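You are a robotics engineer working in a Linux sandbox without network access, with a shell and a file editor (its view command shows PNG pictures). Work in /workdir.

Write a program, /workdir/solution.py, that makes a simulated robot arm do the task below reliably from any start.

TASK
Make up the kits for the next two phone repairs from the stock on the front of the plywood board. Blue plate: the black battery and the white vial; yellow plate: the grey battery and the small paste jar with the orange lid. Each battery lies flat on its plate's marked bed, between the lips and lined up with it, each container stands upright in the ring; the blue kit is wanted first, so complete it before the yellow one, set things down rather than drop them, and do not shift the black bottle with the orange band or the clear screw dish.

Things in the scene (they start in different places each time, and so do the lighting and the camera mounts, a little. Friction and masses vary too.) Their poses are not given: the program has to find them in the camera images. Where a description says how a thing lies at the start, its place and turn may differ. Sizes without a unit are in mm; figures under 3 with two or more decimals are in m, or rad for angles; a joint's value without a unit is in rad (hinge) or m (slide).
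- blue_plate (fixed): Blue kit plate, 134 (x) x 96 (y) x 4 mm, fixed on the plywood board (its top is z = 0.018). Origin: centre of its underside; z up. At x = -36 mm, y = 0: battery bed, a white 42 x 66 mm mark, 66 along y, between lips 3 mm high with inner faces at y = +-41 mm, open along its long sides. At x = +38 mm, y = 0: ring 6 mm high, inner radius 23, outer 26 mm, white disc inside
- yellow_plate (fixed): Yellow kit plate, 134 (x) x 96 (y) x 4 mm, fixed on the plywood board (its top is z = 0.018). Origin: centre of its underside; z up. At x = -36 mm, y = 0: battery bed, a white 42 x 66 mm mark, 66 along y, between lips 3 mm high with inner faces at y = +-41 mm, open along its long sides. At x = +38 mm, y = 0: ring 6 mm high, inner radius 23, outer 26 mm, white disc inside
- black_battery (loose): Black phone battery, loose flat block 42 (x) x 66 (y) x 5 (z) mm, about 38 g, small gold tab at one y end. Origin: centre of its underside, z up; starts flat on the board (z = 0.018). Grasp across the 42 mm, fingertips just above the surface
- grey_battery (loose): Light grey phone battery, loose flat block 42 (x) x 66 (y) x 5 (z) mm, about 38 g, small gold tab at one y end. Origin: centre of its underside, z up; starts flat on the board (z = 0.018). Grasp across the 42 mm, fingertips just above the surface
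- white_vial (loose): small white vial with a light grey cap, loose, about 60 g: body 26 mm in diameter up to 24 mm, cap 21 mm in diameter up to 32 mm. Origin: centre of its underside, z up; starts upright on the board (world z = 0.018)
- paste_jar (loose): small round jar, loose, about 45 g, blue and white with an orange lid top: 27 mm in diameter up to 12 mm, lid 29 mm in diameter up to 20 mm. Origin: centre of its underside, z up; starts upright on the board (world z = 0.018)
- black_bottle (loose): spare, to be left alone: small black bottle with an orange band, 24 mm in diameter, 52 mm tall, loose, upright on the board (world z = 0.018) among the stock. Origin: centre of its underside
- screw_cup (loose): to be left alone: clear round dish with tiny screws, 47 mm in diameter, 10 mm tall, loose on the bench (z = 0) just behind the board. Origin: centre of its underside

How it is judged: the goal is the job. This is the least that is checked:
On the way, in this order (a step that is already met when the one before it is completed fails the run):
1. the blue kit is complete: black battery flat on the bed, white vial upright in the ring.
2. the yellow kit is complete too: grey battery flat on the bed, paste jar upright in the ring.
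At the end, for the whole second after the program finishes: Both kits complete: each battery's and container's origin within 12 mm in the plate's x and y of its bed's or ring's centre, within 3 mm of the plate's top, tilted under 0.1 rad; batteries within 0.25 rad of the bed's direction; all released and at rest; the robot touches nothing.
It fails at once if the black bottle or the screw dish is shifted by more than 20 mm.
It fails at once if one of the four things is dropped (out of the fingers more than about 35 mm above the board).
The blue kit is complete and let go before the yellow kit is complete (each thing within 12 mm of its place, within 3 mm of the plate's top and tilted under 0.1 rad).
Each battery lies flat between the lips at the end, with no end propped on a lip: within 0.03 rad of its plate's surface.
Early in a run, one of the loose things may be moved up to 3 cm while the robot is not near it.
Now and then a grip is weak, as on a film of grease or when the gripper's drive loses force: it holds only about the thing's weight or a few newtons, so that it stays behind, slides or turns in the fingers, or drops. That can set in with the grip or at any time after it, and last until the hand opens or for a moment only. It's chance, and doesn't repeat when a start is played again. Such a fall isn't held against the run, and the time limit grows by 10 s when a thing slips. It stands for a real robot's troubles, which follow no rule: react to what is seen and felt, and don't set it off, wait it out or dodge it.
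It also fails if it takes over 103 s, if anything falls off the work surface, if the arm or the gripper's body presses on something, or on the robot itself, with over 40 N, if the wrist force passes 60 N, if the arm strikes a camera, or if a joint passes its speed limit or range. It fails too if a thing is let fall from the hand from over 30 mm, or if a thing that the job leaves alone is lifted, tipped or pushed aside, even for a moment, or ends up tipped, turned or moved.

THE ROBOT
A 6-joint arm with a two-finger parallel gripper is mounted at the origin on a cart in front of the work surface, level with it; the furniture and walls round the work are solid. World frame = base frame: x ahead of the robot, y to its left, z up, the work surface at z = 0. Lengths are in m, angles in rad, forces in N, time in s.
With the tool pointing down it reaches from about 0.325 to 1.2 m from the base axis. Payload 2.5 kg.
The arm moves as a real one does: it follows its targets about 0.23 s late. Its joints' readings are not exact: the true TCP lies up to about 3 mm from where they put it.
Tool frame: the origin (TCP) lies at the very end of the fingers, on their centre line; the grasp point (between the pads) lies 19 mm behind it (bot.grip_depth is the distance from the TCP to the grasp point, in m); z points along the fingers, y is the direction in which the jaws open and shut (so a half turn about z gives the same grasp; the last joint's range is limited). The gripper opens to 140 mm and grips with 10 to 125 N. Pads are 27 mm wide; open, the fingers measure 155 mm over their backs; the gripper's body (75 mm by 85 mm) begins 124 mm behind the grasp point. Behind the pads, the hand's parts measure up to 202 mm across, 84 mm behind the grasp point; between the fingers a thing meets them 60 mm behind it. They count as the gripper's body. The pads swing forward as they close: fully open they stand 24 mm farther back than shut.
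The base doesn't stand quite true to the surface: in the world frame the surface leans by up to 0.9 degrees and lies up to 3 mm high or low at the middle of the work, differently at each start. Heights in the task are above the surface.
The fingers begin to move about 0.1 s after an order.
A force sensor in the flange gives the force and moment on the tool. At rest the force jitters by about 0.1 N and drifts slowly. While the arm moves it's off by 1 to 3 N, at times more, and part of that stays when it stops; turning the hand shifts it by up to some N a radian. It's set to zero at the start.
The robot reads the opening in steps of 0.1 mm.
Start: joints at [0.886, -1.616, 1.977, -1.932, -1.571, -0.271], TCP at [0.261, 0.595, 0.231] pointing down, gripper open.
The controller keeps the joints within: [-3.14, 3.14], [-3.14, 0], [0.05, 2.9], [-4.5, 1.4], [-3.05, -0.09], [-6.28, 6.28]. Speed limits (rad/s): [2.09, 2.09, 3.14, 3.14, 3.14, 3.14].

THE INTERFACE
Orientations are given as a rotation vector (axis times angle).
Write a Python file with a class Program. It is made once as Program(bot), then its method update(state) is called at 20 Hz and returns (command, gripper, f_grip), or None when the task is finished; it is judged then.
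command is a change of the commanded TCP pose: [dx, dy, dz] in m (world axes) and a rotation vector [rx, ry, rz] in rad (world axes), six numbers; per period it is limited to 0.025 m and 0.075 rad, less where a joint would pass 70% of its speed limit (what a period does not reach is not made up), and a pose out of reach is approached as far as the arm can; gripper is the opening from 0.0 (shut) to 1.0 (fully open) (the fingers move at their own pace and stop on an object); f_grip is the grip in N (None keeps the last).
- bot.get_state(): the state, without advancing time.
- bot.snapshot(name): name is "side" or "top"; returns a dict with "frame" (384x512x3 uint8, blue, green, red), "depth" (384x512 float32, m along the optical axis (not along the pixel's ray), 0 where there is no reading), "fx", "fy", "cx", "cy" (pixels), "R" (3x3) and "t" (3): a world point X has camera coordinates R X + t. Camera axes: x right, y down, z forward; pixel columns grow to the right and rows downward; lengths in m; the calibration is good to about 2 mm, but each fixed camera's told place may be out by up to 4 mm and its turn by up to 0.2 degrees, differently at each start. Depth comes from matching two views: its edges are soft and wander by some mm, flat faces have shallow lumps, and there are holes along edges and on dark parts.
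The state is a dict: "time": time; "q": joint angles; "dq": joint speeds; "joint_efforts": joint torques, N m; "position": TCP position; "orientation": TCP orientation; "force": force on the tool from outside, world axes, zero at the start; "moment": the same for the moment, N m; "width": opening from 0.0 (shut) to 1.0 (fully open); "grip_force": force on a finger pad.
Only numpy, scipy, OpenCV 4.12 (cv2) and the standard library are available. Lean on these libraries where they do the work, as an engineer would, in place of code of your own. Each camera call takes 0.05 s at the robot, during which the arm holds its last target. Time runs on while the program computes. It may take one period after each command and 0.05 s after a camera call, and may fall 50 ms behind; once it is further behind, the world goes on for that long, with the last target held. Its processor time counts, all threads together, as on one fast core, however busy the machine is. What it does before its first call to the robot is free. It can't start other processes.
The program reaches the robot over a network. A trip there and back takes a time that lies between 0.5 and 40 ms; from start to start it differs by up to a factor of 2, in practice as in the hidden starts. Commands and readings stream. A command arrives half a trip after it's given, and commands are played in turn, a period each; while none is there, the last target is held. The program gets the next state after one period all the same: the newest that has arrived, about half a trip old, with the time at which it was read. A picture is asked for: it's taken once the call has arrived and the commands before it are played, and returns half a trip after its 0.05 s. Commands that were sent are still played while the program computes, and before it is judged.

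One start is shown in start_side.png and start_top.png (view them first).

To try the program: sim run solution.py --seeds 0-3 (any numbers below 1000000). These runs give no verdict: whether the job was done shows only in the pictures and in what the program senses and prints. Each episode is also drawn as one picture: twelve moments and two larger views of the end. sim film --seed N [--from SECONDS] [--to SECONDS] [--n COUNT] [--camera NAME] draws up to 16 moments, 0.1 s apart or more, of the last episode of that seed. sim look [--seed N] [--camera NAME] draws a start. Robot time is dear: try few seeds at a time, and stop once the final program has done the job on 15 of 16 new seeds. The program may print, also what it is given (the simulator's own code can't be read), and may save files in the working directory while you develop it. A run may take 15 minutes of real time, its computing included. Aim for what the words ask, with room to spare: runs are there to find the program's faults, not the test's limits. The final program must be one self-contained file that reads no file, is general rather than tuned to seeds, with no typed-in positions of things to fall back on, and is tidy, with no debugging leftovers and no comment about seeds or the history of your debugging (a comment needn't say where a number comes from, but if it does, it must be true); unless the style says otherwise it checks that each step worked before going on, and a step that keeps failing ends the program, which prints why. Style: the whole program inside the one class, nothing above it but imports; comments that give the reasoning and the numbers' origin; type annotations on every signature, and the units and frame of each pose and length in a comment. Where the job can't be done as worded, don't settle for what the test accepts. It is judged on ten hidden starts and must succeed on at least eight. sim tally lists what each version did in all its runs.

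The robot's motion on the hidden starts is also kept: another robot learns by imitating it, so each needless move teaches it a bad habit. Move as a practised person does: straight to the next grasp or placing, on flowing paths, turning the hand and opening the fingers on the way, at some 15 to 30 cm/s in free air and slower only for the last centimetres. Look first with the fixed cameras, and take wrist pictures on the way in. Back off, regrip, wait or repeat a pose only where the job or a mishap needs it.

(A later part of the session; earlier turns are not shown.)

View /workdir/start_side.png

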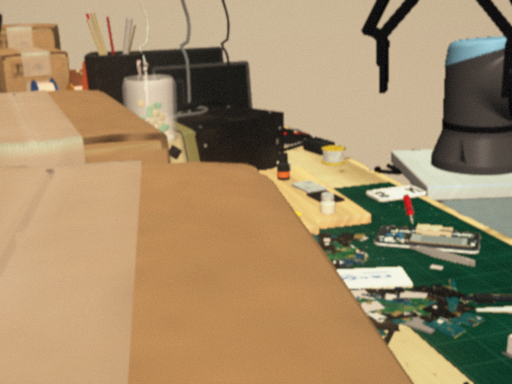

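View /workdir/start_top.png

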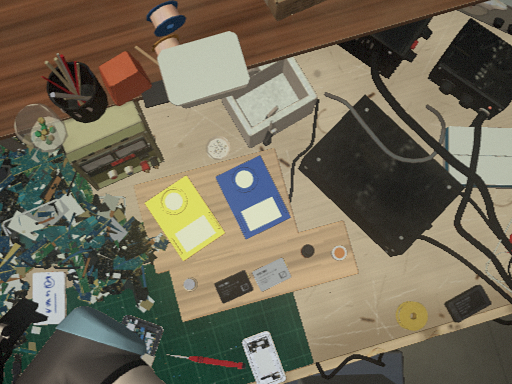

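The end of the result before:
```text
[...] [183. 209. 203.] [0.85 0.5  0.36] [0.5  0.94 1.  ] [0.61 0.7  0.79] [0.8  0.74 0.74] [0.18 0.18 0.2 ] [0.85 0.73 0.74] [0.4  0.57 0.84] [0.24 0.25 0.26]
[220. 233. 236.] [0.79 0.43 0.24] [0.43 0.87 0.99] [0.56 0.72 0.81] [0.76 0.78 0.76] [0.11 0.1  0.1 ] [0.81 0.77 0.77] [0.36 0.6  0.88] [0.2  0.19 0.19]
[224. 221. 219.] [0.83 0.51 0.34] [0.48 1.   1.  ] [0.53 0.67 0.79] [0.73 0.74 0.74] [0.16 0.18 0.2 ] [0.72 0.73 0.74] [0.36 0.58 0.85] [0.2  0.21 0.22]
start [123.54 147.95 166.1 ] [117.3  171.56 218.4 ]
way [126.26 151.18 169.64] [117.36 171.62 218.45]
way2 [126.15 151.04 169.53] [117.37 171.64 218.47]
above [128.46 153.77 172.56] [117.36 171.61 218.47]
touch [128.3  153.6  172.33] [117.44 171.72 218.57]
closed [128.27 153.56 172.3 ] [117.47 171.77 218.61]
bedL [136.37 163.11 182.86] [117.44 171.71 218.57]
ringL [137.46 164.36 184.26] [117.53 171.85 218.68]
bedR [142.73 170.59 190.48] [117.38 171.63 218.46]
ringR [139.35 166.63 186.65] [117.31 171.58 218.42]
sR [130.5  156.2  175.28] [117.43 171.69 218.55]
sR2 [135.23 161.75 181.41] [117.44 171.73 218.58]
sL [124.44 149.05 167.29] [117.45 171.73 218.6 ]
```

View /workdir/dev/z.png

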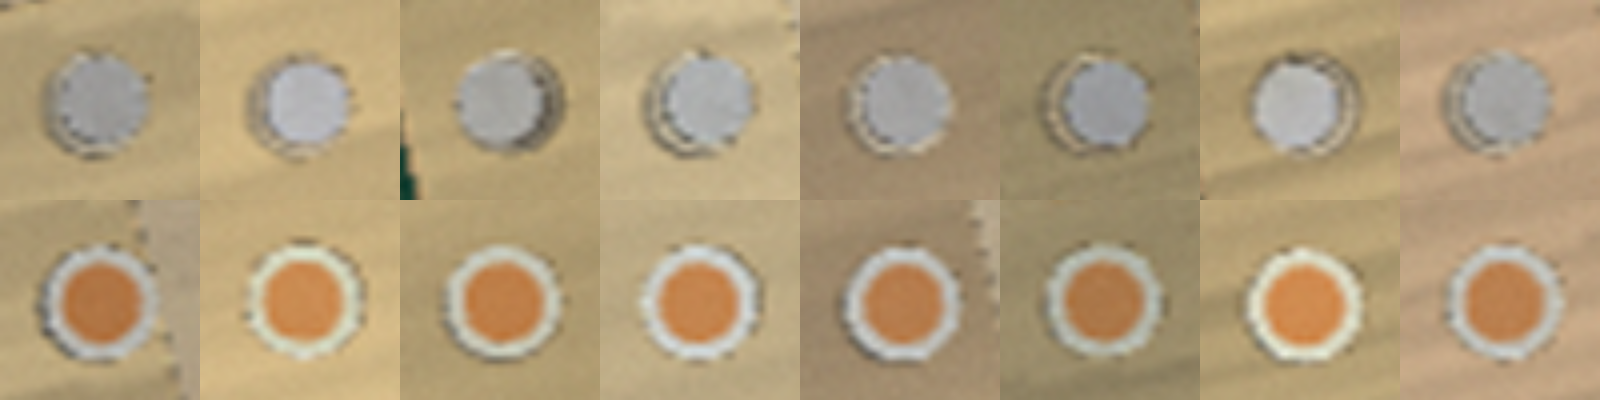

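```bash
cd /workdir; cat > solution.py <<'E'
from collections import Counter, deque
from collections.abc import Callable, Generator
from typing import Any, NamedTuple

import cv2
import numpy as np
from scipy import ndimage
from scipy.optimize import least_squares
from scipy.spatial.transform import Rotation


class Program:
    """Makes up the blue repair kit, then the yellow one.

    The top camera finds everything, the wrist force finds the board's height and ends each
    set-down, and the side camera checks that a thing has not moved while the arm hid it.

    Units are m, rad, N and s. Positions are in the world frame as the top camera sees it; the
    arm's readings differ from that by `offset`. A "pose" is (x, y, yaw) in that frame, yaw being
    the direction of a thing's own x axis or of the jaws' travel. A "height" is above the board's
    top, a "z" is a world coordinate. A "shape" is a rounded rectangle in the frame of a pose:
    (half size along x, half size along y, corner radius), which also describes a disc.
    Motions are generators that yield one command per period.
    """

    class Thing(NamedTuple):
        colour: str                        # of its top face
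        shape: tuple[float, float, float]  # outline, m
        face: tuple[float, float, float]   # coloured part of its top, m
        height: float                      # m
        plate: str | None                  # the kit it belongs to

    Step = tuple[np.ndarray, float, float]
    Motion = Generator[Step, None, Any]

    # Sizes are the task's, but for the orange spot on the lid, which was read off the pictures.
    # The order is the order of work. A battery comes first, as it finds the board by touch.
    BATTERY = (0.021, 0.033, 0.0)
    THINGS = {
        "black battery": Thing("black", BATTERY, BATTERY, 0.005, "blue"),
        "white vial": Thing("grey", (0.013,) * 3, (0.0105,) * 3, 0.032, "blue"),
        "grey battery": Thing("grey", BATTERY, BATTERY, 0.005, "yellow"),
        "paste jar": Thing("orange", (0.0145,) * 3, (0.010,) * 3, 0.020, "yellow"),
        "black bottle": Thing("black", (0.012,) * 3, (0.012,) * 3, 0.052, None),
    }
    BOARD_Z = 0.018              # nominal world z of the board's top
    PLATE = (0.067, 0.048, 0.0)  # shape
    PLATE_HEIGHT = 0.004
    RING_HEIGHT = 0.010          # the ring's rim, the highest fixed point on the board
    BED_X, RING_X = -0.036, 0.038  # centres in the plate's frame

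    STROKE = 0.140               # full opening
    PAD_HALF_WIDTH = 0.0135
    FINGER_THICKNESS = 0.0075    # (155 - 140) / 2 mm
    FINGER_LINK = 0.114          # radius of an arc that draws back 24 mm in 70 mm of travel
    CAP_ABOVE_TCP = 0.407        # rim of the wrist's round blue cap, measured with the top camera
    CAP_RADIUS = 0.0437          # measured likewise
    GRIP = 15.0                  # 25 times the heaviest weight, yet lets a jammed thing slide
    SIDE_GAP = 0.011             # pad to thing on the way down; covers camera and arm errors

    PERIOD = 0.05
    SPEED = 0.27                 # m/s in free air
    ACCELERATION = 0.8           # m/s^2, along the path and across it
    TURN_RATE = 1.2              # rad/s; the interface allows 1.5
    # Contact was measured at up to 30 N/mm and the arm runs on for about 0.15 s after one is
    # felt, so this speed (m/s) keeps a touch under half of the wrist's 60 N.
    CREEP = 0.006
    CELL = 0.0015                # of the plan view, a little finer than a top camera pixel
    TRIES = 5                    # per thing

    def __init__(self, bot: Any) -> None:
        self.bot = bot
        self.state = bot.get_state()
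        self.forces = deque([0.0], maxlen=8)  # recent upward forces on the tool
        self.offset = np.zeros(3)             # arm's reading minus camera's view of a point
        self.calibrated = False

        # What has been commanded so far: TCP position, orientation, jaw direction, opening.
        self.goal = np.array(self.state["position"])
        self.rotation = Rotation.from_rotvec(self.state["orientation"])
        self.yaw = self.bearing(self.rotation.apply([0, 1, 0]))
        self.opening = self.STROKE
        self.speed = 0.0

        self.poses: dict[str, np.ndarray] = {}   # last known; a lost thing has no entry
        self.plates: dict[str, np.ndarray] = {}  # poses
        self.set_down: set[str] = set()          # put in place, and not since seen out of place
        self.unseen: set[str] = set()            # put in place but not yet seen there
        self.touches: list[np.ndarray] = []      # world points of the board's top, felt
        self.script = self.work()

    def update(self, state: dict) -> Step | None:
        self.state = state
        self.forces.append(state["force"][2])
        try:
            return next(self.script, None)
        except RuntimeError as reason:
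            print(f"Stopped at {state['time']:.1f} s: {reason}")
            return None

    # ------------------------------------------------------------------ the job

    def work(self) -> Motion:
        """Serves the first thing that is out of place, until all four are seen in place."""
        self.survey()
        tries: Counter[str] = Counter()
        while (name := self.next_thing()) or self.unseen:
            if name is None:
                yield from self.find(min(self.unseen))
                continue
            tries[name] += 1
            if tries[name] > self.TRIES:
                raise RuntimeError(f"the {name} is not in place after {self.TRIES} tries")
            if name not in self.poses:
                yield from self.find(name)
            trouble = yield from self.transfer(name, retry=tries[name] > 1)
            if trouble:
                print(f"{self.state['time']:.1f} s, {name}: {trouble}")
                yield from self.find(name)
        print(f"Both kits seen complete at {self.state['time']:.1f} s. Off centre, in mm:",
              ", ".join(f"{name} {np.round(1000 * self.misplacement(name)[:2], 1)}"
                        for name in sorted(self.set_down)))

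    def next_thing(self) -> str | None:
        return next((name for name, thing in self.THINGS.items()
                     if thing.plate and name not in self.set_down), None)

    def target(self, name: str) -> np.ndarray:
        """Pose of the thing's bed or ring."""
        plate = self.plates[self.THINGS[name].plate]
        along = self.BED_X if self.is_battery(name) else self.RING_X
        return plate + np.append(along * self.direction(plate[2]), 0)

    def misplacement(self, name: str) -> np.ndarray:
        """The thing's pose in the frame of its bed or ring."""
        pose, target = self.poses[name], self.target(name)
        return np.append(self.to_frame(pose[:2], target), self.half_turn(pose[2] - target[2]))

    def in_place(self, name: str) -> bool:
        """Whether it is clear of the lips (8 mm of play) or the ring (9.5 mm), with 2 mm spare."""
        x, y, turn = np.abs(self.misplacement(name))
        if self.is_battery(name):
            return x < 0.008 and y + self.BATTERY[0] * turn < 0.006 and turn < 0.15
        return np.hypot(x, y) < 0.0075

    def transfer(self, name: str, retry: bool) -> Motion:
        """Takes one thing to its place. Returns what went wrong, or None."""
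        thing, pose, target = self.THINGS[name], self.poses[name], self.target(name)
        size = 2 * thing.shape[0]
        opening = self.choose_opening(name)
        pick_yaw, place_yaw = self.choose_yaws(name, opening)
        hand = np.array([*pose[:2], pick_yaw])
        base = self.PLATE_HEIGHT if self.plate_distance(pose[:2]) < 0 else 0.0

        # A battery is 5 mm thick, so its grasp goes by touch unless the board's height has
        # already been felt and the fingers will come down on bare board.
        by_plate = self.plate_distance(self.fingertips(hand, opening)).min() < 0.004
        feel = self.is_battery(name) and (retry or by_plate or not self.touches)
        if feel:
            # Untouched, the height is unsure by 3 mm for the surface and 3 mm for the arm.
            doubt = 0.002 if self.touches else 0.007
            height = doubt + (self.RING_HEIGHT if by_plate else 0) - self.drawback(opening)
        else:
            # 11 mm up a container, the pads cover the jar's lid and will clear the 6 mm ring.
            height = base + (0.001 if self.is_battery(name) else 0.011) - self.drawback(size)

        trouble = yield from self.reach(name, hand, height, opening)
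        if trouble or self.next_thing() != name:
            return trouble
        if feel:
            floor = self.level(hand) - self.drawback(opening) - 0.008
            contact = yield from self.creep(floor)
            if contact is None:
                return "the fingers did not find the board"
            if not by_plate and not retry:
                self.note_touch(contact + self.drawback(opening))
            # The pads swing forward as they close, so the hand gives way by that and 1 mm more.
            self.goal_z = contact + self.drawback(opening) - self.drawback(size) + 0.001
            yield from self.settle(self.goal_z, 0.003)
        if not (yield from self.close(size)):
            return (f"no firm grip ({1000 * self.width():.1f} mm, "
                    f"{self.state['grip_force']:.1f} N)")

        # The jaws centre the thing in their own direction only; allow for the rest.
        off_centre = self.to_frame(pose[:2], np.append(self.goal[:2], pick_yaw))[1]
        hand = np.append(target[:2] - off_centre * self.direction(place_yaw + np.pi / 2),
                         place_yaw)
        underside = self.goal[2] - self.level(pose) - base  # how far below the TCP
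        return (yield from self.place(name, hand, underside, 0.006 if retry else 0.002))

    def reach(self, name: str, hand: np.ndarray, height: float, opening: float) -> Motion:
        """Brings the open hand down round a thing, to a pose and TCP height, looking on the way.

        Returns what went wrong, or None.
        """
        end = np.append(hand[:2], self.level(hand) + height)
        checked = False

        def watch(remaining: float) -> str | None:
            nonlocal checked
            if remaining < 0.05 and not checked:  # the last moment to stay up
                checked = True
                if self.has_moved(name):
                    return "it has been moved"
            return "the fingers met something" if self.bumped() else None

        trouble = yield from self.travel(end, hand[2], self.open_hand(opening), 0.0, opening, watch)
        if trouble:
            return trouble
        # The arm is still catching up, so this picture costs no time. It shows the rest of the
        # stock and what was last put on the plates.
        self.look(ignore=name)
        if (yield from self.settle(end[2], 0.0015, self.bumped)):
            return "the fingers met something"
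        return None

    def close(self, size: float) -> Motion:
        """Grips a thing of the given width. Returns whether it is firmly held."""
        firm = 0
        for _ in range(30):
            # 0.12 m/s, half the fingers' own pace, so that the first pad does not knock it away.
            self.opening = max(0.0, self.opening - 0.006)
            yield self.step(self.goal, self.yaw)
            firm = firm + 1 if self.state["grip_force"] > 0.6 * self.GRIP else 0
            if firm == 2:
                self.opening = 0.0
                return abs(self.width() - size) < 0.005
        return False

    def place(self, name: str, hand: np.ndarray, underside: float, doubt: float) -> Motion:
        """Carries the held thing to the hand pose, sets it down and lets go.

        Its underside is `underside` below the TCP, give or take `doubt`. Returns what went wrong,
        or None.
        """
        thing, held_width = self.THINGS[name], self.width()
        rest_z = self.level(hand) + self.PLATE_HEIGHT + underside
        load = (thing.shape[0] + self.FINGER_THICKNESS, thing.shape[1], 0.0)
        del self.poses[name]

        def lost() -> bool:
            return self.width() < 0.6 * held_width  # the vial's cap is 0.8 of its body

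        def watch(remaining: float) -> bool:
            # While the hand is lifting, the force changes as it leaves the board.
            return lost() or (remaining == 0 and self.bumped())

        def stopped() -> bool:
            return watch(0.0)

        early = yield from self.travel(np.append(hand[:2], rest_z + doubt), hand[2], load,
                                       underside, 0.0, watch)
        early = early or (yield from self.settle(rest_z + doubt, 0.0015, stopped))
        contact = None
        if not early:
            contact = yield from self.creep(rest_z - doubt - 0.004, lost)
        if lost():
            return "it slipped out of the fingers"
        if contact is not None:
            if abs(contact - rest_z) < doubt <= 0.002:
                self.note_touch(contact - self.PLATE_HEIGHT - underside)
            yield self.step(np.append(self.goal[:2], contact + 0.0003), self.yaw)
        else:
            # It has slid or turned in the fingers; the next picture tells how it has ended up.
            print(f"{self.state['time']:.1f} s, {name}: not down at the expected height")
        yield from self.release(held_width + 0.018)
        self.poses[name] = self.target(name)
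        self.set_down.add(name)
        self.unseen.add(name)
        return None

    def release(self, opening: float) -> Motion:
        """Opens the fingers, and returns once they are well on their way to that opening."""
        self.opening = opening
        for _ in range(20):
            yield self.step(self.goal, self.yaw)
            if self.width() > opening - 0.012:
                return
        raise RuntimeError("the fingers do not open")

    def find(self, name: str) -> Motion:
        """Draws the hand back until the top camera sees the thing."""
        self.poses.pop(name, None) if name not in self.unseen else None
        if self.state["grip_force"] > 0 and self.width() > 0.01:
            yield from self.release(self.width() + 0.018)
        # Near the base (0.325 is the arm's limit) the wrist hides next to none of the board;
        # the swings to either side uncover the rest.
        bearing = self.bearing(self.goal)
        for swing in (0.0, -0.3, 0.3):
            spot = 0.345 * self.direction(bearing + swing)
            end = np.append(spot, self.level(spot) + 0.08)
            opening = max(self.opening, 0.04)
            yield from self.travel(end, self.yaw, self.open_hand(opening), 0.0, opening)
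            yield from self.settle(end[2], 0.02)
            self.look()
            if name in self.poses and name not in self.unseen:
                return
        raise RuntimeError(f"the {name} is not to be seen the right way up on the board")

    # ------------------------------------------------------------------ choosing the grasp

    def fingertips(self, hand: np.ndarray, opening: float) -> np.ndarray:
        """World (x, y) points that cover both fingertips at a hand pose."""
        reach = opening / 2 + np.array([0, self.FINGER_THICKNESS])
        along, across = np.meshgrid(np.append(reach, -reach),
                                    np.linspace(-1, 1, 5) * self.PAD_HALF_WIDTH)
        return self.from_frame(np.column_stack([along.ravel(), across.ravel()]), hand)

    def open_hand(self, opening: float) -> tuple[float, float, float]:
        """Shape round both fingers."""
        return opening / 2 + self.FINGER_THICKNESS, self.PAD_HALF_WIDTH, 0.0

    def finger_room(self, name: str, hand: np.ndarray, opening: float) -> float:
        """Distance from the fingertips to the nearest other thing that reaches up to them."""
        tips = self.fingertips(hand, opening)
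        return min((self.distance(tips, pose, self.THINGS[other].shape).min()
                    for other, pose in self.poses.items()
                    if other != name and (self.is_battery(name) or not self.is_battery(other))),
                   default=1.0)

    def choose_opening(self, name: str) -> float:
        """The usual opening, or for a hemmed-in battery a narrower one."""
        size, pose = 2 * self.THINGS[name].shape[0], self.poses[name]
        for gap in (self.SIDE_GAP, 0.008):
            if not self.is_battery(name) or self.finger_room(name, pose, size + 2 * gap) > 0.004:
                return size + 2 * gap
        return size + 2 * 0.005

    def choose_yaws(self, name: str, opening: float) -> tuple[float, float]:
        """Jaw directions for picking and placing: the least turning that leaves room."""
        pose, target = self.poses[name], self.target(name)
        if self.is_battery(name):
            pick = self.yaw + self.half_turn(pose[2] - self.yaw)
            return pick, pick + self.half_turn(target[2] - pick)

        # A container can be held any way round, so the hand can keep clear of its neighbours
        # and of the equipment round the board. Above the pads the hand is taken as a capsule
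        # 134 mm by 44 mm, a little more than it measures in the side pictures.
        yaws = self.yaw + np.linspace(-np.pi / 2, np.pi / 2, 19)
        shares = np.linspace(0, 1, 9)
        lack = np.zeros((len(shares), len(yaws)))  # shortfall from 20 mm of room
        for i, share in enumerate(shares):
            spot = pose[:2] + share * (target[:2] - pose[:2])
            near = self.equipment[np.linalg.norm(self.equipment - spot, axis=1) < 0.09]
            for j, yaw in enumerate(yaws):
                room = self.distance(near, np.append(spot, yaw), (0.067, 0.022, 0.022))
                lack[i, j] = 0.02 - room.min(initial=0.02)
        for j, yaw in enumerate(yaws):
            room = self.finger_room(name, np.append(pose[:2], yaw), opening)
            lack[0, j] = max(lack[0, j], 0.02 - room)
        pick, place = np.indices((len(yaws), len(yaws)))
        worst = np.array([lack[i, np.rint(pick + self.ease(share) * (place - pick)).astype(int)]
                          for i, share in enumerate(shares)])
        turning = np.abs(yaws[pick] - self.yaw) + np.abs(yaws[place] - yaws[pick])
        cost = turning + 2 * ((worst / 0.01) ** 2).sum(axis=0)
        best = np.unravel_index(cost.argmin(), cost.shape)
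        return yaws[best[0]], yaws[best[1]]

    # ------------------------------------------------------------------ moving

    def step(self, position: np.ndarray, yaw: float) -> Step:
        """The command that takes the TCP to a position, its jaws to a yaw, square to the board."""
        # The tool's y axis is the jaws' direction and its z axis points down.
        wanted = self.lean * Rotation.from_euler("xz", [np.pi, yaw + np.pi / 2])
        turn = (wanted * self.rotation.inv()).as_rotvec()
        turn[:2] = np.clip(turn[:2], -0.002, 0.002)  # takes up the lean over the first move
        command = np.append(position - self.goal, turn)
        self.speed = np.linalg.norm(command[:3]) / self.PERIOD
        self.rotation = Rotation.from_rotvec(turn) * self.rotation
        self.goal, self.yaw = np.array(position), yaw
        return command, self.opening / self.STROKE, self.GRIP

    def route(self, end: np.ndarray, yaw: float, shape: tuple, underside: float) -> np.ndarray:
        """TCP positions, 1 mm apart, of an arch from the commanded position to `end`.

        The hand and its load fill `shape` and reach `underside` below the TCP. The arch is only
        as high as the things under it need, so that a thing that slips has little way to fall.
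        """
        start = self.goal
        span = np.linalg.norm(end[:2] - start[:2])
        shares = np.linspace(0, 1, 41)
        tops = np.full(len(shares), self.RING_HEIGHT)  # heights to clear along the way
        standing = [name for name in self.poses if not self.is_battery(name)]
        centres = np.array([self.poses[name][:2] for name in standing]).reshape(-1, 2)
        radii = np.array([self.THINGS[name].shape[0] for name in standing])
        heights = np.array([self.THINGS[name].height for name in standing]) + self.PLATE_HEIGHT
        for i, share in enumerate(shares):
            hand = np.append(start[:2] + share * (end[:2] - start[:2]),
                             self.yaw + self.ease(share) * (yaw - self.yaw))
            under = self.distance(centres, hand, shape) < radii + 0.012
            tops[i] = heights[under].max(initial=tops[i])
        tops += max(self.level(start), self.level(end)) + underside

        # Straight up past whatever is close by, round the corner, across, and the same down.
        cruise = tops.max() + 0.02
        up = np.append(start[:2], max(cruise, start[2]))
        over = np.append(end[:2], max(cruise, end[2]))
        leg = (over - up) * min(0.5, 0.05 / max(span, 1e-6))
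        clear = np.append(start[:2], max(start[2], tops[shares * span <= 0.03].max()))
        down = np.append(end[:2], max(end[2], tops[(1 - shares) * span <= 0.03].max()))
        u = np.linspace(0, 1, 30)[:, None]
        corners = [(1 - u) ** 2 * a + 2 * u * (1 - u) * b + u ** 2 * c
                   for a, b, c in ((clear, up, up + leg), (over - leg, over, down))]
        points = np.vstack([start, *corners, end])
        along = np.append(0, np.linalg.norm(np.diff(points, axis=0), axis=1).cumsum())
        even = np.linspace(0, along[-1], max(3, int(along[-1] / 0.001)))
        return np.column_stack([np.interp(even, along, axis) for axis in points.T])

    def travel(self, end: np.ndarray, yaw: float, shape: tuple, underside: float, opening: float,
               watch: Callable[[float], Any] | None = None) -> Motion:
        """Flows along a route, turning the hand and setting the opening on the way.

        `watch` is given the level distance still to go; if it answers, the move stops and
        returns that answer.
        """
        points = self.route(end, yaw, shape, underside)
        remaining = np.linalg.norm(points[:, :2] - end[:2], axis=1).round(6)
        progress = (self.ease(1 - remaining / remaining[0]) if remaining[0] > 0.01
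                    else np.linspace(0, 1, len(points)))
        yaws = self.yaw + progress * (yaw - self.yaw)
        openings = self.opening + np.minimum(1, 2 * progress) * (opening - self.opening)

        # The fastest speed that the bends and the turning allow, then limited to what can be
        # reached from rest and braked to rest: v^2 changes by at most 2 a per metre.
        along = np.append(0, np.linalg.norm(np.diff(points, axis=0), axis=1).cumsum())
        pitch = max(along[1], 1e-6)
        bend = np.linalg.norm(np.gradient(np.gradient(points, axis=0), axis=0), axis=1) / pitch ** 2
        twist = np.abs(np.gradient(yaws)) / pitch
        square = np.minimum.reduce([np.full(len(points), self.SPEED ** 2),
                                    self.ACCELERATION / (bend + 1e-6),
                                    (self.TURN_RATE / (twist + 1e-6)) ** 2])
        square[[0, -1]] = 0
        gain = 2 * self.ACCELERATION * along
        square = np.minimum.accumulate(square - gain) + gain
        square = np.minimum.accumulate((square + gain)[::-1])[::-1] - gain
        speeds = np.sqrt(np.maximum(square, 1e-12))
        times = np.append(0, (2 * np.diff(along) / (speeds[1:] + speeds[:-1])).cumsum())

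        table = np.column_stack([points, yaws, openings, remaining])
        for time in np.linspace(0, times[-1], int(times[-1] / self.PERIOD) + 2)[1:]:
            row = [np.interp(time, times, column) for column in table.T]
            self.opening = row[4]
            yield self.step(np.array(row[:3]), row[3])
            if watch and (answer := watch(row[5])):
                yield from self.halt()
                return answer
        return None

    def halt(self) -> Motion:
        """Stops a descent where the lagging arm now is."""
        yield self.step(self.goal + [0, 0, np.clip(self.tcp()[2] - self.goal[2], 0, 0.024)],
                        self.yaw)

    def settle(self, z: float, tolerance: float,
               watch: Callable[[], bool] | None = None) -> Motion:
        """Waits for the arm to come close to the TCP's z. Returns True if `watch` cut it short."""
        for _ in range(40):
            yield self.step(np.append(self.goal[:2], z), self.yaw)
            if watch and watch():
                yield from self.halt()
                return True
            if np.linalg.norm(self.tcp() - self.goal) < tolerance:
                return False
        raise RuntimeError("the arm does not reach its target")

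    def creep(self, floor: float, watch: Callable[[], bool] | None = None) -> Motion:
        """Lowers the hand until it is pushed back. Returns the TCP's z there, or None."""
        free = np.median(self.forces)
        while self.tcp()[2] > floor and not (watch and watch()):
            yield self.step(self.goal - [0, 0, self.CREEP * self.PERIOD], self.yaw)
            if self.forces[-1] - free > 3.5:  # above the sensor's 3 N of error in motion
                return self.tcp()[2]
        return None

    def bumped(self) -> bool:
        """Whether the tool is pushed up by more than fast motion can account for."""
        return self.forces[-1] - np.median(self.forces) > 8.0

    def tcp(self) -> np.ndarray:
        return self.state["position"] - self.offset

    def width(self) -> float:
        return self.state["width"] * self.STROKE

    def drawback(self, opening: float) -> float:
        """How far the fingertips stand behind the TCP at an opening."""
        return self.FINGER_LINK - np.sqrt(self.FINGER_LINK ** 2 - (opening / 2) ** 2)

    def level(self, spot: np.ndarray) -> float:
        """World z of the board's top under a point or pose."""
        return self.plane @ np.append(spot[:2] - self.middle, 1)

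    def note_touch(self, z: float) -> None:
        """Refits the board's plane with its top felt at this z under the TCP."""
        self.touches.append(np.append(self.goal[:2], z))
        felt = np.array(self.touches)
        # Rows are weighted by their errors: 0.005 for the slopes seen, 5 mm for the level seen,
        # 0.5 mm for a touch.
        rows = np.vstack([np.eye(3) / 0.005,
                          np.column_stack([felt[:, :2] - self.middle, np.ones(len(felt))]) / 5e-4])
        self.plane = np.linalg.lstsq(rows, np.append(self.seen_plane / 0.005, felt[:, 2] / 5e-4))[0]

    # ------------------------------------------------------------------ seeing

    def survey(self) -> None:
        """Finds the plates, the board, the equipment and the stock before the arm hides them."""
        shot = self.bot.snapshot("top")
        self.first_side = self.bot.snapshot("side")
        self.eye = -shot["R"].T @ shot["t"]  # top camera's world position
        rows, columns = np.indices(shot["depth"].shape)
        # World direction of each pixel, per metre of depth.
        self.rays = np.dstack([(columns - shot["cx"]) / shot["fx"],
                               (rows - shot["cy"]) / shot["fy"], np.ones(rows.shape)]) @ shot["R"]

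        # The plan view is the picture laid on the board's plane: `grid` is each cell's (x, y).
        rays = self.rays[[0, 0, -1, -1], [0, -1, 0, -1]]
        corners = self.eye[:2] + rays[:, :2] * (self.BOARD_Z - self.eye[2]) / rays[:, 2:]
        self.grid = np.dstack(np.meshgrid(*(np.arange(low, high, self.CELL) for low, high
                                            in zip(corners.min(axis=0), corners.max(axis=0)))))
        on_board = np.dstack([self.grid, np.full(self.grid.shape[:2], self.BOARD_Z)])
        self.pixels = self.project(shot, on_board).astype(np.float32)
        image, z = self.plan_view(shot)

        # The blue plate stands out in any light, and its white marks give the light's colour.
        blue, _, red = cv2.split(image)
        marks = self.find_plate("blue", (blue > 1.7 * red) & (blue > 90))
        self.white = np.median(image[marks], axis=0)
        blue, green, red = cv2.split(image / self.white.astype(np.float32))
        self.find_plate("yellow", (green - blue > 0.32) & (red > 0.7))

        # The board is the wood round the plates that is higher than the bench, 18 mm below.
        self.middle = np.mean([pose[:2] for pose in self.plates.values()], axis=0)
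        plates = self.plate_distance(self.grid) < 0.004
        wood = (blue < 0.88 * red) & (green < 1.05 * red) & (green > 0.45)
        raised = np.abs(self.smooth(z) - (np.nanmedian(z[plates]) - self.PLATE_HEIGHT)) < 0.009
        board = self.largest(self.opened((wood & raised) | plates, 0.012))
        bare = board & ~plates & ~np.isnan(z)
        terms = np.column_stack([self.grid[bare] - self.middle, np.ones(bare.sum())])
        self.depth_plane = np.linalg.lstsq(terms, z[bare])[0]  # slope in x, in y, z at `middle`
        self.lean = Rotation.from_rotvec([self.depth_plane[1], -self.depth_plane[0], 0])
        # The camera's height is about as unsure as the surface's, so split the difference.
        self.seen_plane = np.append(self.depth_plane[:2], (self.depth_plane[2] + self.BOARD_Z) / 2)
        self.plane = self.seen_plane

        # World (x, y) of all that is high enough to meet the hand above its pads, but the arm.
        cloud = (self.eye + self.rays * shot["depth"][..., None])[::2, ::2]
        self.equipment = cloud[(cloud[..., 2] > 0.085) & (cloud[..., 2] < 0.23)][:, :2]

        area = self.hull(board)
        x, y, w, h = cv2.boundingRect(self.grown(area, 0.03).astype(np.uint8))
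        crop = np.s_[y:y + h, x:x + w]
        self.grid, self.pixels = self.grid[crop], self.pixels[crop].copy()
        self.area, self.first_green = self.grown(area, 0.006)[crop], image[crop][..., 1]
        self.locate(shot, None)
        if missing := [name for name in self.THINGS if name not in self.poses]:
            raise RuntimeError(f"cannot find the {' or the '.join(missing)}")
        self.first_poses = dict(self.poses)

    def find_plate(self, name: str, coloured: np.ndarray) -> np.ndarray:
        """Takes a plate's pose from its two white marks. Returns their cells in the plan view."""
        body = self.largest(self.opened(coloured, 0.004))
        marks = self.opened(self.hull(body) & ~coloured, 0.015)
        bed = self.largest(marks)
        disc = marks & ~bed
        if bed.any() and disc.any():
            bed, disc = (self.seen_at(self.grid[mark].mean(axis=0), self.PLATE_HEIGHT)
                         for mark in (bed, self.largest(disc)))
            spacing = self.RING_X - self.BED_X
            if abs(np.linalg.norm(disc - bed) - spacing) < 0.005:
                self.plates[name] = np.append(bed - (disc - bed) * self.BED_X / spacing,
                                              self.bearing(disc - bed))
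                return marks
        raise RuntimeError(f"cannot find the {name} plate")

    def look(self, ignore: str | None = None) -> None:
        """Takes a top picture and updates all that it shows, but for the thing under the hand."""
        shot = self.bot.snapshot("top")
        self.state = self.bot.get_state()
        if ignore and not self.calibrated:
            self.calibrate(shot)
        self.locate(shot, ignore)

    def calibrate(self, shot: dict) -> None:
        """Measures `offset` from the wrist's round cap, which lies on the tool's axis."""
        axis = Rotation.from_rotvec(self.state["orientation"]).apply([0, 0, 1])
        cap = self.state["position"] - self.CAP_ABOVE_TCP * axis
        u, v = self.project(shot, cap).astype(int)
        window = np.s_[max(v - 50, 0):v + 50, max(u - 50, 0):u + 50]  # the cap is 70 pixels wide
        rays = self.rays[window]
        points = self.eye[:2] + rays[..., :2] * (cap[2] - self.eye[2]) / rays[..., 2:]
        blue, _, red = cv2.split(shot["frame"][window] / self.white)
        # Blue over red is about 1.35 on the cap and 1 on the grey arm; depth rules out the plate.
        below = self.eye[2] + rays[..., 2] * shot["depth"][window] < cap[2] - 0.1
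        disc = ndimage.binary_opening((blue > 1.18 * red) & (blue > 0.4) & ~below, iterations=2)
        disc = ndimage.binary_fill_holes(self.largest(disc))
        if disc.any():
            centre = points[disc].mean(axis=0)
            radius = np.sqrt(2 * points[disc].var(axis=0).sum())
            if abs(radius - self.CAP_RADIUS) < 0.002 and np.linalg.norm(cap[:2] - centre) < 0.012:
                self.offset = np.append(cap[:2] - centre, 0)
                self.goal = self.goal - self.offset
                self.calibrated = True

    def locate(self, shot: dict, ignore: str | None) -> None:
        """Updates the poses from a top picture. A thing that the arm hides keeps its pose."""
        image, z = self.plan_view(shot)
        height = z - (self.grid - self.middle) @ self.depth_plane[:2] - self.depth_plane[2]
        # The arm is what is far above the tallest thing, with the holes in depth along its edges.
        tall = height > 0.075
        visible = ~self.grown(ndimage.binary_propagation(tall, mask=tall | np.isnan(z)), 0.004)
        usable = visible & self.area
        if not usable.any():
            return
        exposure = np.median(image[usable][:, 1] / (self.first_green[usable] + 1))
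        blue, green, red = cv2.split(image / (self.white * exposure).astype(np.float32) + 0.01)
        # Measured against the white marks: black is up to 0.26 and grey 0.7 to 0.8 as bright.
        # Blue over red is under 0.8 on wood, about 1 on grey and over 2 on the blue plate.
        # Green over red is 0.67 on the lid and over 0.85 on wood.
        colours = {
            "black": self.ramp(np.maximum(green, blue), 0.55, 0.3),
            "grey": (self.ramp(blue / red, 0.78, 0.94) * self.ramp(blue / red, 1.7, 1.3)
                     * self.ramp(green, 0.93, 0.84) * self.ramp(green, 0.3, 0.45)),
            "orange": self.ramp(green / red, 0.84, 0.73) * self.ramp(red, 0.45, 0.6),
        }
        standing = self.grown(self.smooth(height) > 0.011, 0.008)

        # Batteries go first, so that their corners are not taken for a container of that colour.
        for name in sorted(self.THINGS, key=self.is_battery, reverse=True):
            if name == ignore:
                continue
            thing = self.THINGS[name]
            evidence = colours[thing.colour] * usable
            guess = (self.guess_battery(evidence, green) if self.is_battery(name)
                     else self.guess_disc(evidence, standing, thing.face[0]))
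            pose = None if guess is None else self.fit(evidence, visible, guess, thing.face)
            if pose is not None:
                if self.is_battery(name):
                    colours[thing.colour][(self.distance(self.grid, pose, thing.face) < 0.002)
                                          & ~standing] = 0
                self.poses[name] = np.append(self.seen_at(pose[:2], thing.height), pose[2])
                self.unseen.discard(name)
                if name in self.set_down and not self.in_place(name):
                    print(f"{self.state['time']:.1f} s, {name}: seen out of place")
                    self.set_down.discard(name)
            elif name in self.poses and thing.plate:
                if visible[self.distance(self.grid, self.poses[name], thing.shape) < 0.015].all():
                    print(f"{self.state['time']:.1f} s, {name}: not where it was")
                    del self.poses[name]
                    self.set_down.discard(name)
                    self.unseen.discard(name)

    def guess_battery(self, evidence: np.ndarray, brightness: np.ndarray) -> np.ndarray | None:
        """Rough pose in the plan view of a battery-sized patch of a colour."""
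        patches, count = ndimage.label(self.opened(ndimage.binary_fill_holes(evidence > 0.5), 0.03))
        for label in range(1, count + 1):
            patch = patches == label
            centre, sides, degrees = cv2.minAreaRect(self.grid[patch].astype(np.float32))
            # The print on a battery tells it from an empty bed in shadow, which is as large.
            printed = brightness[ndimage.binary_erosion(patch, iterations=3)].std() > 0.03
            if printed and np.allclose(sorted(sides), (0.042, 0.066), atol=0.009):
                return np.array([*centre, np.radians(degrees + 90 * (sides[0] > sides[1]))])
        return None

    def guess_disc(self, evidence: np.ndarray, standing: np.ndarray,
                   radius: float) -> np.ndarray | None:
        """Rough pose in the plan view of the raised disc of a colour that stands out best."""
        away = self.CELL * np.hypot(*np.mgrid[-14:15, -14:15])
        inside, border = away < radius, (away > radius + 0.003) & (away < radius + 0.008)
        score = standing * cv2.filter2D(evidence, -1, inside / inside.sum() - border / border.sum())
        best = np.unravel_index(score.argmax(), score.shape)
        return np.append(self.grid[best], 0) if score[best] > 0.55 else None

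    def fit(self, evidence: np.ndarray, visible: np.ndarray, guess: np.ndarray,
            shape: tuple) -> np.ndarray | None:
        """Fits a shape's pose to a colour's edges. None if the arm hides part of it."""
        distance = self.distance(self.grid, guess, shape)
        if visible[distance < 0.002].mean() < 0.95:
            return None
        edge = visible & (np.abs(distance) < 0.005)
        points, values = self.grid[edge], evidence[edge]

        def misfit(pose: np.ndarray) -> np.ndarray:
            return self.ramp(self.distance(points, pose, shape), 0.002, -0.002) - values

        return least_squares(misfit, guess, x_scale=[0.001, 0.001, 0.03], xtol=1e-4, max_nfev=8).x

    def has_moved(self, name: str) -> bool:
        """Whether the side camera sees a change where the thing has lain since the start.

        A thing that has been seen elsewhere since then has had its move.
        """
        def at_start(other: str) -> bool:
            return (other in self.poses and
                    np.linalg.norm(self.poses[other][:2] - self.first_poses[other][:2]) < 0.003)

        if not at_start(name):
            return False
        before = self.tcp()
        shot = self.bot.snapshot("side")
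        self.state = self.bot.get_state()
        thing = self.THINGS[name]
        region = self.silhouette(shot, [self.poses[name]], thing.shape, 0, thing.height, 3)
        # Leave out the hand and what has been moved; 7 pixels cover both cameras' errors.
        low = min(before[2], self.tcp()[2]) - self.level(before)
        hands = [np.append(spot[:2], self.yaw) for spot in (before, self.tcp())]
        region &= ~self.silhouette(shot, hands, self.open_hand(self.width()), low, low + 0.2, 7)
        for other, thing in self.THINGS.items():
            for poses in (self.first_poses, self.poses):
                if other in poses and not at_start(other):
                    region &= ~self.silhouette(shot, [poses[other]], thing.shape, 0,
                                               thing.height + self.PLATE_HEIGHT, 7)
        change = cv2.blur(shot["frame"].astype(np.float32) - self.first_side["frame"], (3, 3))
        blue, green, red = change[region].T
        # A passing shadow changes the brightness a little and the tint hardly at all.
        return np.count_nonzero((np.abs(red - blue) > 30) | (np.abs(green) > 60)) > 12

    def silhouette(self, shot: dict, poses: list[np.ndarray], shape: tuple, low: float,
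                   high: float, margin: int) -> np.ndarray:
        """Pixels, and `margin` more, of a box round a shape at some poses between two heights."""
        square = np.array([[1, 1], [1, -1], [-1, -1], [-1, 1]]) * shape[:2]
        corners = [[*corner, self.level(pose) + height] for pose in poses
                   for corner in self.from_frame(square, pose) for height in (low, high)]
        outline = cv2.convexHull(np.rint(self.project(shot, np.array(corners))).astype(np.int32))
        mask = cv2.fillConvexPoly(np.zeros(shot["depth"].shape, np.uint8), outline, 1)
        return cv2.polylines(mask, [outline], True, 1, 2 * margin) > 0

    def plan_view(self, shot: dict) -> tuple[np.ndarray, np.ndarray]:
        """A top picture's colour and world z (NaN without a reading) at each cell of `grid`."""
        z = np.where(shot["depth"] > 0, self.eye[2] + self.rays[..., 2] * shot["depth"], np.nan)
        return (cv2.remap(shot["frame"].astype(np.float32), self.pixels, None, cv2.INTER_LINEAR),
                cv2.remap(z, self.pixels, None, cv2.INTER_NEAREST, borderValue=np.nan))

    def seen_at(self, spot: np.ndarray, height: float) -> np.ndarray:
        """World (x, y) of a point at a height that the plan view shows at `spot`."""
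        return spot + (self.eye[:2] - spot) * height / (self.eye[2] - self.BOARD_Z)

    @staticmethod
    def project(shot: dict, points: np.ndarray) -> np.ndarray:
        """Pixel (column, row) of world points."""
        camera = points @ shot["R"].T + shot["t"]
        return (camera[..., :2] / camera[..., 2:] * [shot["fx"], shot["fy"]]
                + [shot["cx"], shot["cy"]])

    # ------------------------------------------------------------------ masks in the plan view

    def brush(self, diameter: float) -> np.ndarray:
        return cv2.getStructuringElement(cv2.MORPH_ELLIPSE, (int(diameter / self.CELL) | 1,) * 2)

    def opened(self, mask: np.ndarray, diameter: float) -> np.ndarray:
        """The mask without its parts that are narrower than the diameter."""
        return cv2.morphologyEx(mask.astype(np.uint8), cv2.MORPH_OPEN, self.brush(diameter)) > 0

    def grown(self, mask: np.ndarray, margin: float) -> np.ndarray:
        return cv2.dilate(mask.astype(np.uint8), self.brush(2 * margin)) > 0

    @staticmethod
    def largest(mask: np.ndarray) -> np.ndarray:
        labels, _ = ndimage.label(mask)
        return mask & (labels == np.bincount(labels[mask], minlength=1).argmax())

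    @staticmethod
    def hull(mask: np.ndarray) -> np.ndarray:
        filled = np.zeros(mask.shape, np.uint8)
        if mask.any():
            cv2.fillConvexPoly(filled, cv2.convexHull(cv2.findNonZero(mask.astype(np.uint8))), 1)
        return filled > 0

    @staticmethod
    def smooth(values: np.ndarray) -> np.ndarray:
        """Local mean over 7 cells (10 mm) that skips missing readings."""
        known = ~np.isnan(values)
        return (cv2.blur(np.where(known, values, 0), (7, 7))
                / (cv2.blur(known.astype(float), (7, 7)) + 1e-6))

    # ------------------------------------------------------------------ plane geometry

    def is_battery(self, name: str) -> bool:
        return self.THINGS[name].shape == self.BATTERY

    def plate_distance(self, points: np.ndarray) -> np.ndarray:
        """Distance of world (x, y) points from the nearer plate, negative on it."""
        return np.minimum(*(self.distance(points, pose, self.PLATE)
                            for pose in self.plates.values()))

    def distance(self, points: np.ndarray, pose: np.ndarray, shape: tuple) -> np.ndarray:
        """Distance of world (x, y) points from a shape at a pose, negative inside it."""
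        local = np.abs(self.to_frame(points, pose))
        x, y = local[..., 0] - shape[0] + shape[2], local[..., 1] - shape[1] + shape[2]
        return (np.hypot(np.maximum(x, 0), np.maximum(y, 0))
                + np.minimum(np.maximum(x, y), 0) - shape[2])

    def to_frame(self, points: np.ndarray, pose: np.ndarray) -> np.ndarray:
        """World (x, y) points in the frame of a pose."""
        cos, sin = self.direction(pose[2])
        return (points - pose[:2]) @ np.array([[cos, -sin], [sin, cos]])

    def from_frame(self, points: np.ndarray, pose: np.ndarray) -> np.ndarray:
        """World (x, y) of points given in the frame of a pose."""
        cos, sin = self.direction(pose[2])
        return points @ np.array([[cos, sin], [-sin, cos]]) + pose[:2]

    @staticmethod
    def direction(yaw: float) -> np.ndarray:
        return np.array([np.cos(yaw), np.sin(yaw)])

    @staticmethod
    def bearing(vector: np.ndarray) -> float:
        return np.arctan2(vector[1], vector[0])

    @staticmethod
    def half_turn(angle: float) -> float:
        """The angle within a quarter turn either way; jaws and batteries look the same turned."""
        return (angle + np.pi / 2) % np.pi - np.pi / 2

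    @staticmethod
    def ramp(values: np.ndarray, zero: float, one: float) -> np.ndarray:
        return np.clip((values - zero) / (one - zero), 0, 1)

    @staticmethod
    def ease(share: Any) -> Any:
        """Rises from 0 to 1 like its argument, but starts and ends smoothly."""
        return share ** 2 * (3 - 2 * share)
E
cat > dev/off.py <<'E'
import sys,pickle,glob,time,numpy as np,cv2
sys.path.insert(0,'.')
from solution import Program
np.set_printoptions(linewidth=250,precision=1,suppress=True)
cv2.setNumThreads(1)
ST=pickle.load(open(sorted(glob.glob('dev/cap_0*'))[0],'rb'))['st']
class Bot:
    def __init__(s,top,side): s.top=top; s.side=side; s.st=ST
    def get_state(s): return s.st
    def snapshot(s,n): return s.top if n=='top' else s.side
def draw(p,shot):
    im=p.plan_view(shot)[0].astype('u1'); im[~p.area]//=2
    im=cv2.resize(im,None,fx=2,fy=2); o=p.grid[0,0]
    def px(q): return np.rint(((q-o)/p.CELL+.25)*2*8).astype('i4')
    for n,q in list(p.poses.items())+[(n,p.target(n)) for n in p.THINGS if p.THINGS[n].plate]:
        sh=p.THINGS[n].shape
        pts=np.array([[1,1],[1,-1],[-1,-1],[-1,1]])*sh[:2] if sh[2]==0 else sh[0]*np.c_[np.cos(np.arange(16)*np.pi/8),np.sin(np.arange(16)*np.pi/8)]
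        cv2.polylines(im,[px(p.from_frame(pts,q))],True,(0,0,255) if n in('black battery','white vial') else (0,160,0),1,cv2.LINE_AA,3)
    im=im.transpose(1,0,2)[::-1,::-1]
    out=np.zeros((520,680,3),'u1'); h,w=min(520,im.shape[0]),min(680,im.shape[1]); out[:h,:w]=im[:h,:w]; return out
def sheet(ims,fn,n=4,f=.75):
    ims=ims+[ims[0]*0]*(-len(ims)%n)
    cv2.imwrite(fn,cv2.resize(np.vstack([np.hstack(ims[i:i+n]) for i in range(0,len(ims),n)]),None,fx=f,fy=f,interpolation=cv2.INTER_AREA))
if __name__=='__main__':
  ims=[]
  for f in sorted(glob.glob('dev/cap_*.pkl')):
    d=pickle.load(open(f,'rb')); b=Bot(d['top'][0],d['side'][0]); p=Program(b)
    t=time.process_time()
    try: p.survey()
    except RuntimeError as e: print(f,e)
    t1=time.process_time(); a=dict(p.poses); b.top=d['top'][1]; p.look(); t2=time.process_time()
    p.yaw=.45; ys=[p.choose_yaws(n,.05) for n in('white vial','paste jar')]; t3=time.process_time()
    print(f,'%.3f %.3f %.3f'%(t1-t,t2-t1,t3-t2),p.depth_plane*1e3,np.array([np.abs(a[n]-p.poses[n])*1e3 for n in a]).max(0),np.degrees(ys).ravel())
    ims.append(draw(p,b.top))
  sheet(ims,'dev/o.png')
  log,pics=pickle.load(open('dev/probe.pkl','rb'))
  b=Bot(pics[0][2],pics[0][3]); p=Program(b); p.survey()
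  for nm,st,top,side in pics[1:]:
    b.top=top; b.st=st; p.poses={}; p.calibrated=False; p.calibrate(top); p.look(); print(nm,p.offset*1e3,p.calibrated,{n:(q-p.first_poses[n])*1e3 for n,q in p.poses.items()})
E
python3 dev/off.py
```

View /workdir/dev/o.png

```text
dev/cap_0_227166.pkl 0.167 0.066 0.014 [-13.2   2.8  12.3] [      0.        0.  1782806.8] [25.8 25.8 25.8 25.8]
dev/cap_1_232685.pkl 0.164 0.060 0.014 [ 6.6 -0.9 21.8] [     0.       0.  199638.8] [25.8 25.8 25.8 25.8]
dev/cap_2_236107.pkl 0.154 0.064 0.015 [-10.9   7.5  19.1] [     0.1      0.2 106503.5] [25.8 35.8 25.8 45.8]
dev/cap_3_239519.pkl 0.172 0.064 0.016 [-7.8 10.5 20.6] [     0.       0.  440428.3] [25.8 25.8 25.8 25.8]
dev/cap_4_233542.pkl 0.156 0.061 0.016 [-12.9  -0.1  17. ] [     0.       0.  324085.9] [25.8 25.8 25.8 25.8]
dev/cap_5_232186.pkl 0.185 0.063 0.015 [-1.7  7.2 15. ] [    0.      0.  75927.9] [25.8 25.8 25.8 25.8]
dev/cap_i0_205691.pkl 0.166 0.062 0.015 [ 5.2  1.  22.7] [     0.       0.  109662.6] [25.8 25.8 35.8 35.8]
dev/cap_i0_217925.pkl 0.168 0.065 0.015 [-16.2   7.9  20.6] [     0.       0.1 464109. ] [25.8 35.8 25.8 25.8]
dev/cap_i0_222763.pkl 0.162 0.063 0.015 [ 3.  -7.6 10.7] [     0.       0.  682269.2] [25.8 25.8 25.8 25.8]
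dev/cap_i0_229015.pkl 0.164 0.067 0.015 [-6.3 -0.7 21.4] [     0.       0.  144082.9] [25.8 25.8 25.8 25.8]
dev/cap_i0_234585.pkl 0.169 0.067 0.016 [-5.3  7.2  9.7] [     0.       0.  745074.9] [25.8 25.8 35.8 35.8]
dev/cap_i0_237730.pkl 0.168 0.065 0.015 [-5.6  7.4 17.3] [     0.       0.  372453.8] [25.8 25.8 25.8 25.8]
dev/cap_i0_240523.pkl 0.151 0.058 0.015 [-6.7 -0.3 20.9] [     0.1      0.1 385850.1] [25.8 25.8 25.8 25.8]
dev/cap_i0_241513.pkl 0.150 0.062 0.016 [-11.6   1.   15.6] [     0.       0.  336798.3] [25.8 25.8 25.8 25.8]
way [0. 0. 0.] False {'white vial': array([     0.1,      0. , 212214.5]), 'black bottle': array([     -0. ,      -0. , -106056.6])}
way2 [0. 0. 0.] False {'black battery': array([ 0. , -0. ,  0.3]), 'white vial': array([    0.1,     0. , 61306.4]), 'black bottle': array([     -0. ,      -0. , -106056.6])}
above [0. 0. 0.] False {'grey battery': array([0., 0., 0.]), 'white vial': array([     0. ,      0. , 130472.6]), 'black bottle': array([    -0. ,     -0. , -53028.3])}
touch [1.1 7.8 0. ] True {'grey battery': array([-0. ,  0.1,  1.3]), 'white vial': array([     0. ,     -0. , 262517.2]), 'black bottle': array([-0., -0., -0.])}
closed [1.1 2.1 0. ] True {'grey battery': array([-0.2,  0.5,  6.1]), 'white vial': array([    0. ,     0. , 11003.7]), 'black bottle': array([-0.,  0., -0.])}
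bedL [1.1 2.1 0. ] False {}
ringL [1.1 2.1 0. ] False {'white vial': array([     0.1,      0. , 146192.2])}
bedR [1.1 2.1 0. ] False {'paste jar': array([     0. ,     -0.1, -99335.1])}
ringR [1.1 2.1 0. ] False {'paste jar': array([    0. ,    -0.1, 30564.6])}
sR [1.1 2.1 0. ] False {'black battery': array([112.9, -63.8,  27.5]), 'grey battery': array([ 0. ,  0. , -0.1]), 'paste jar': array([   -0. ,    -0.1, -4775.7]), 'black bottle': array([-0., -0., -0.])}
sR2 [1.1 2.1 0. ] False {'black battery': array([112.9, -63.9,  27.3]), 'paste jar': array([     0. ,     -0.1, -64949.9])}
sL [1.1 2.1 0. ] False {'black battery': array([112.9, -63.8,  27.4]), 'grey battery': array([ 0.,  0., -0.]), 'white vial': array([     0.,      0., -39299.]), 'black bottle': array([     -0. ,       0. , -106056.6])}
```

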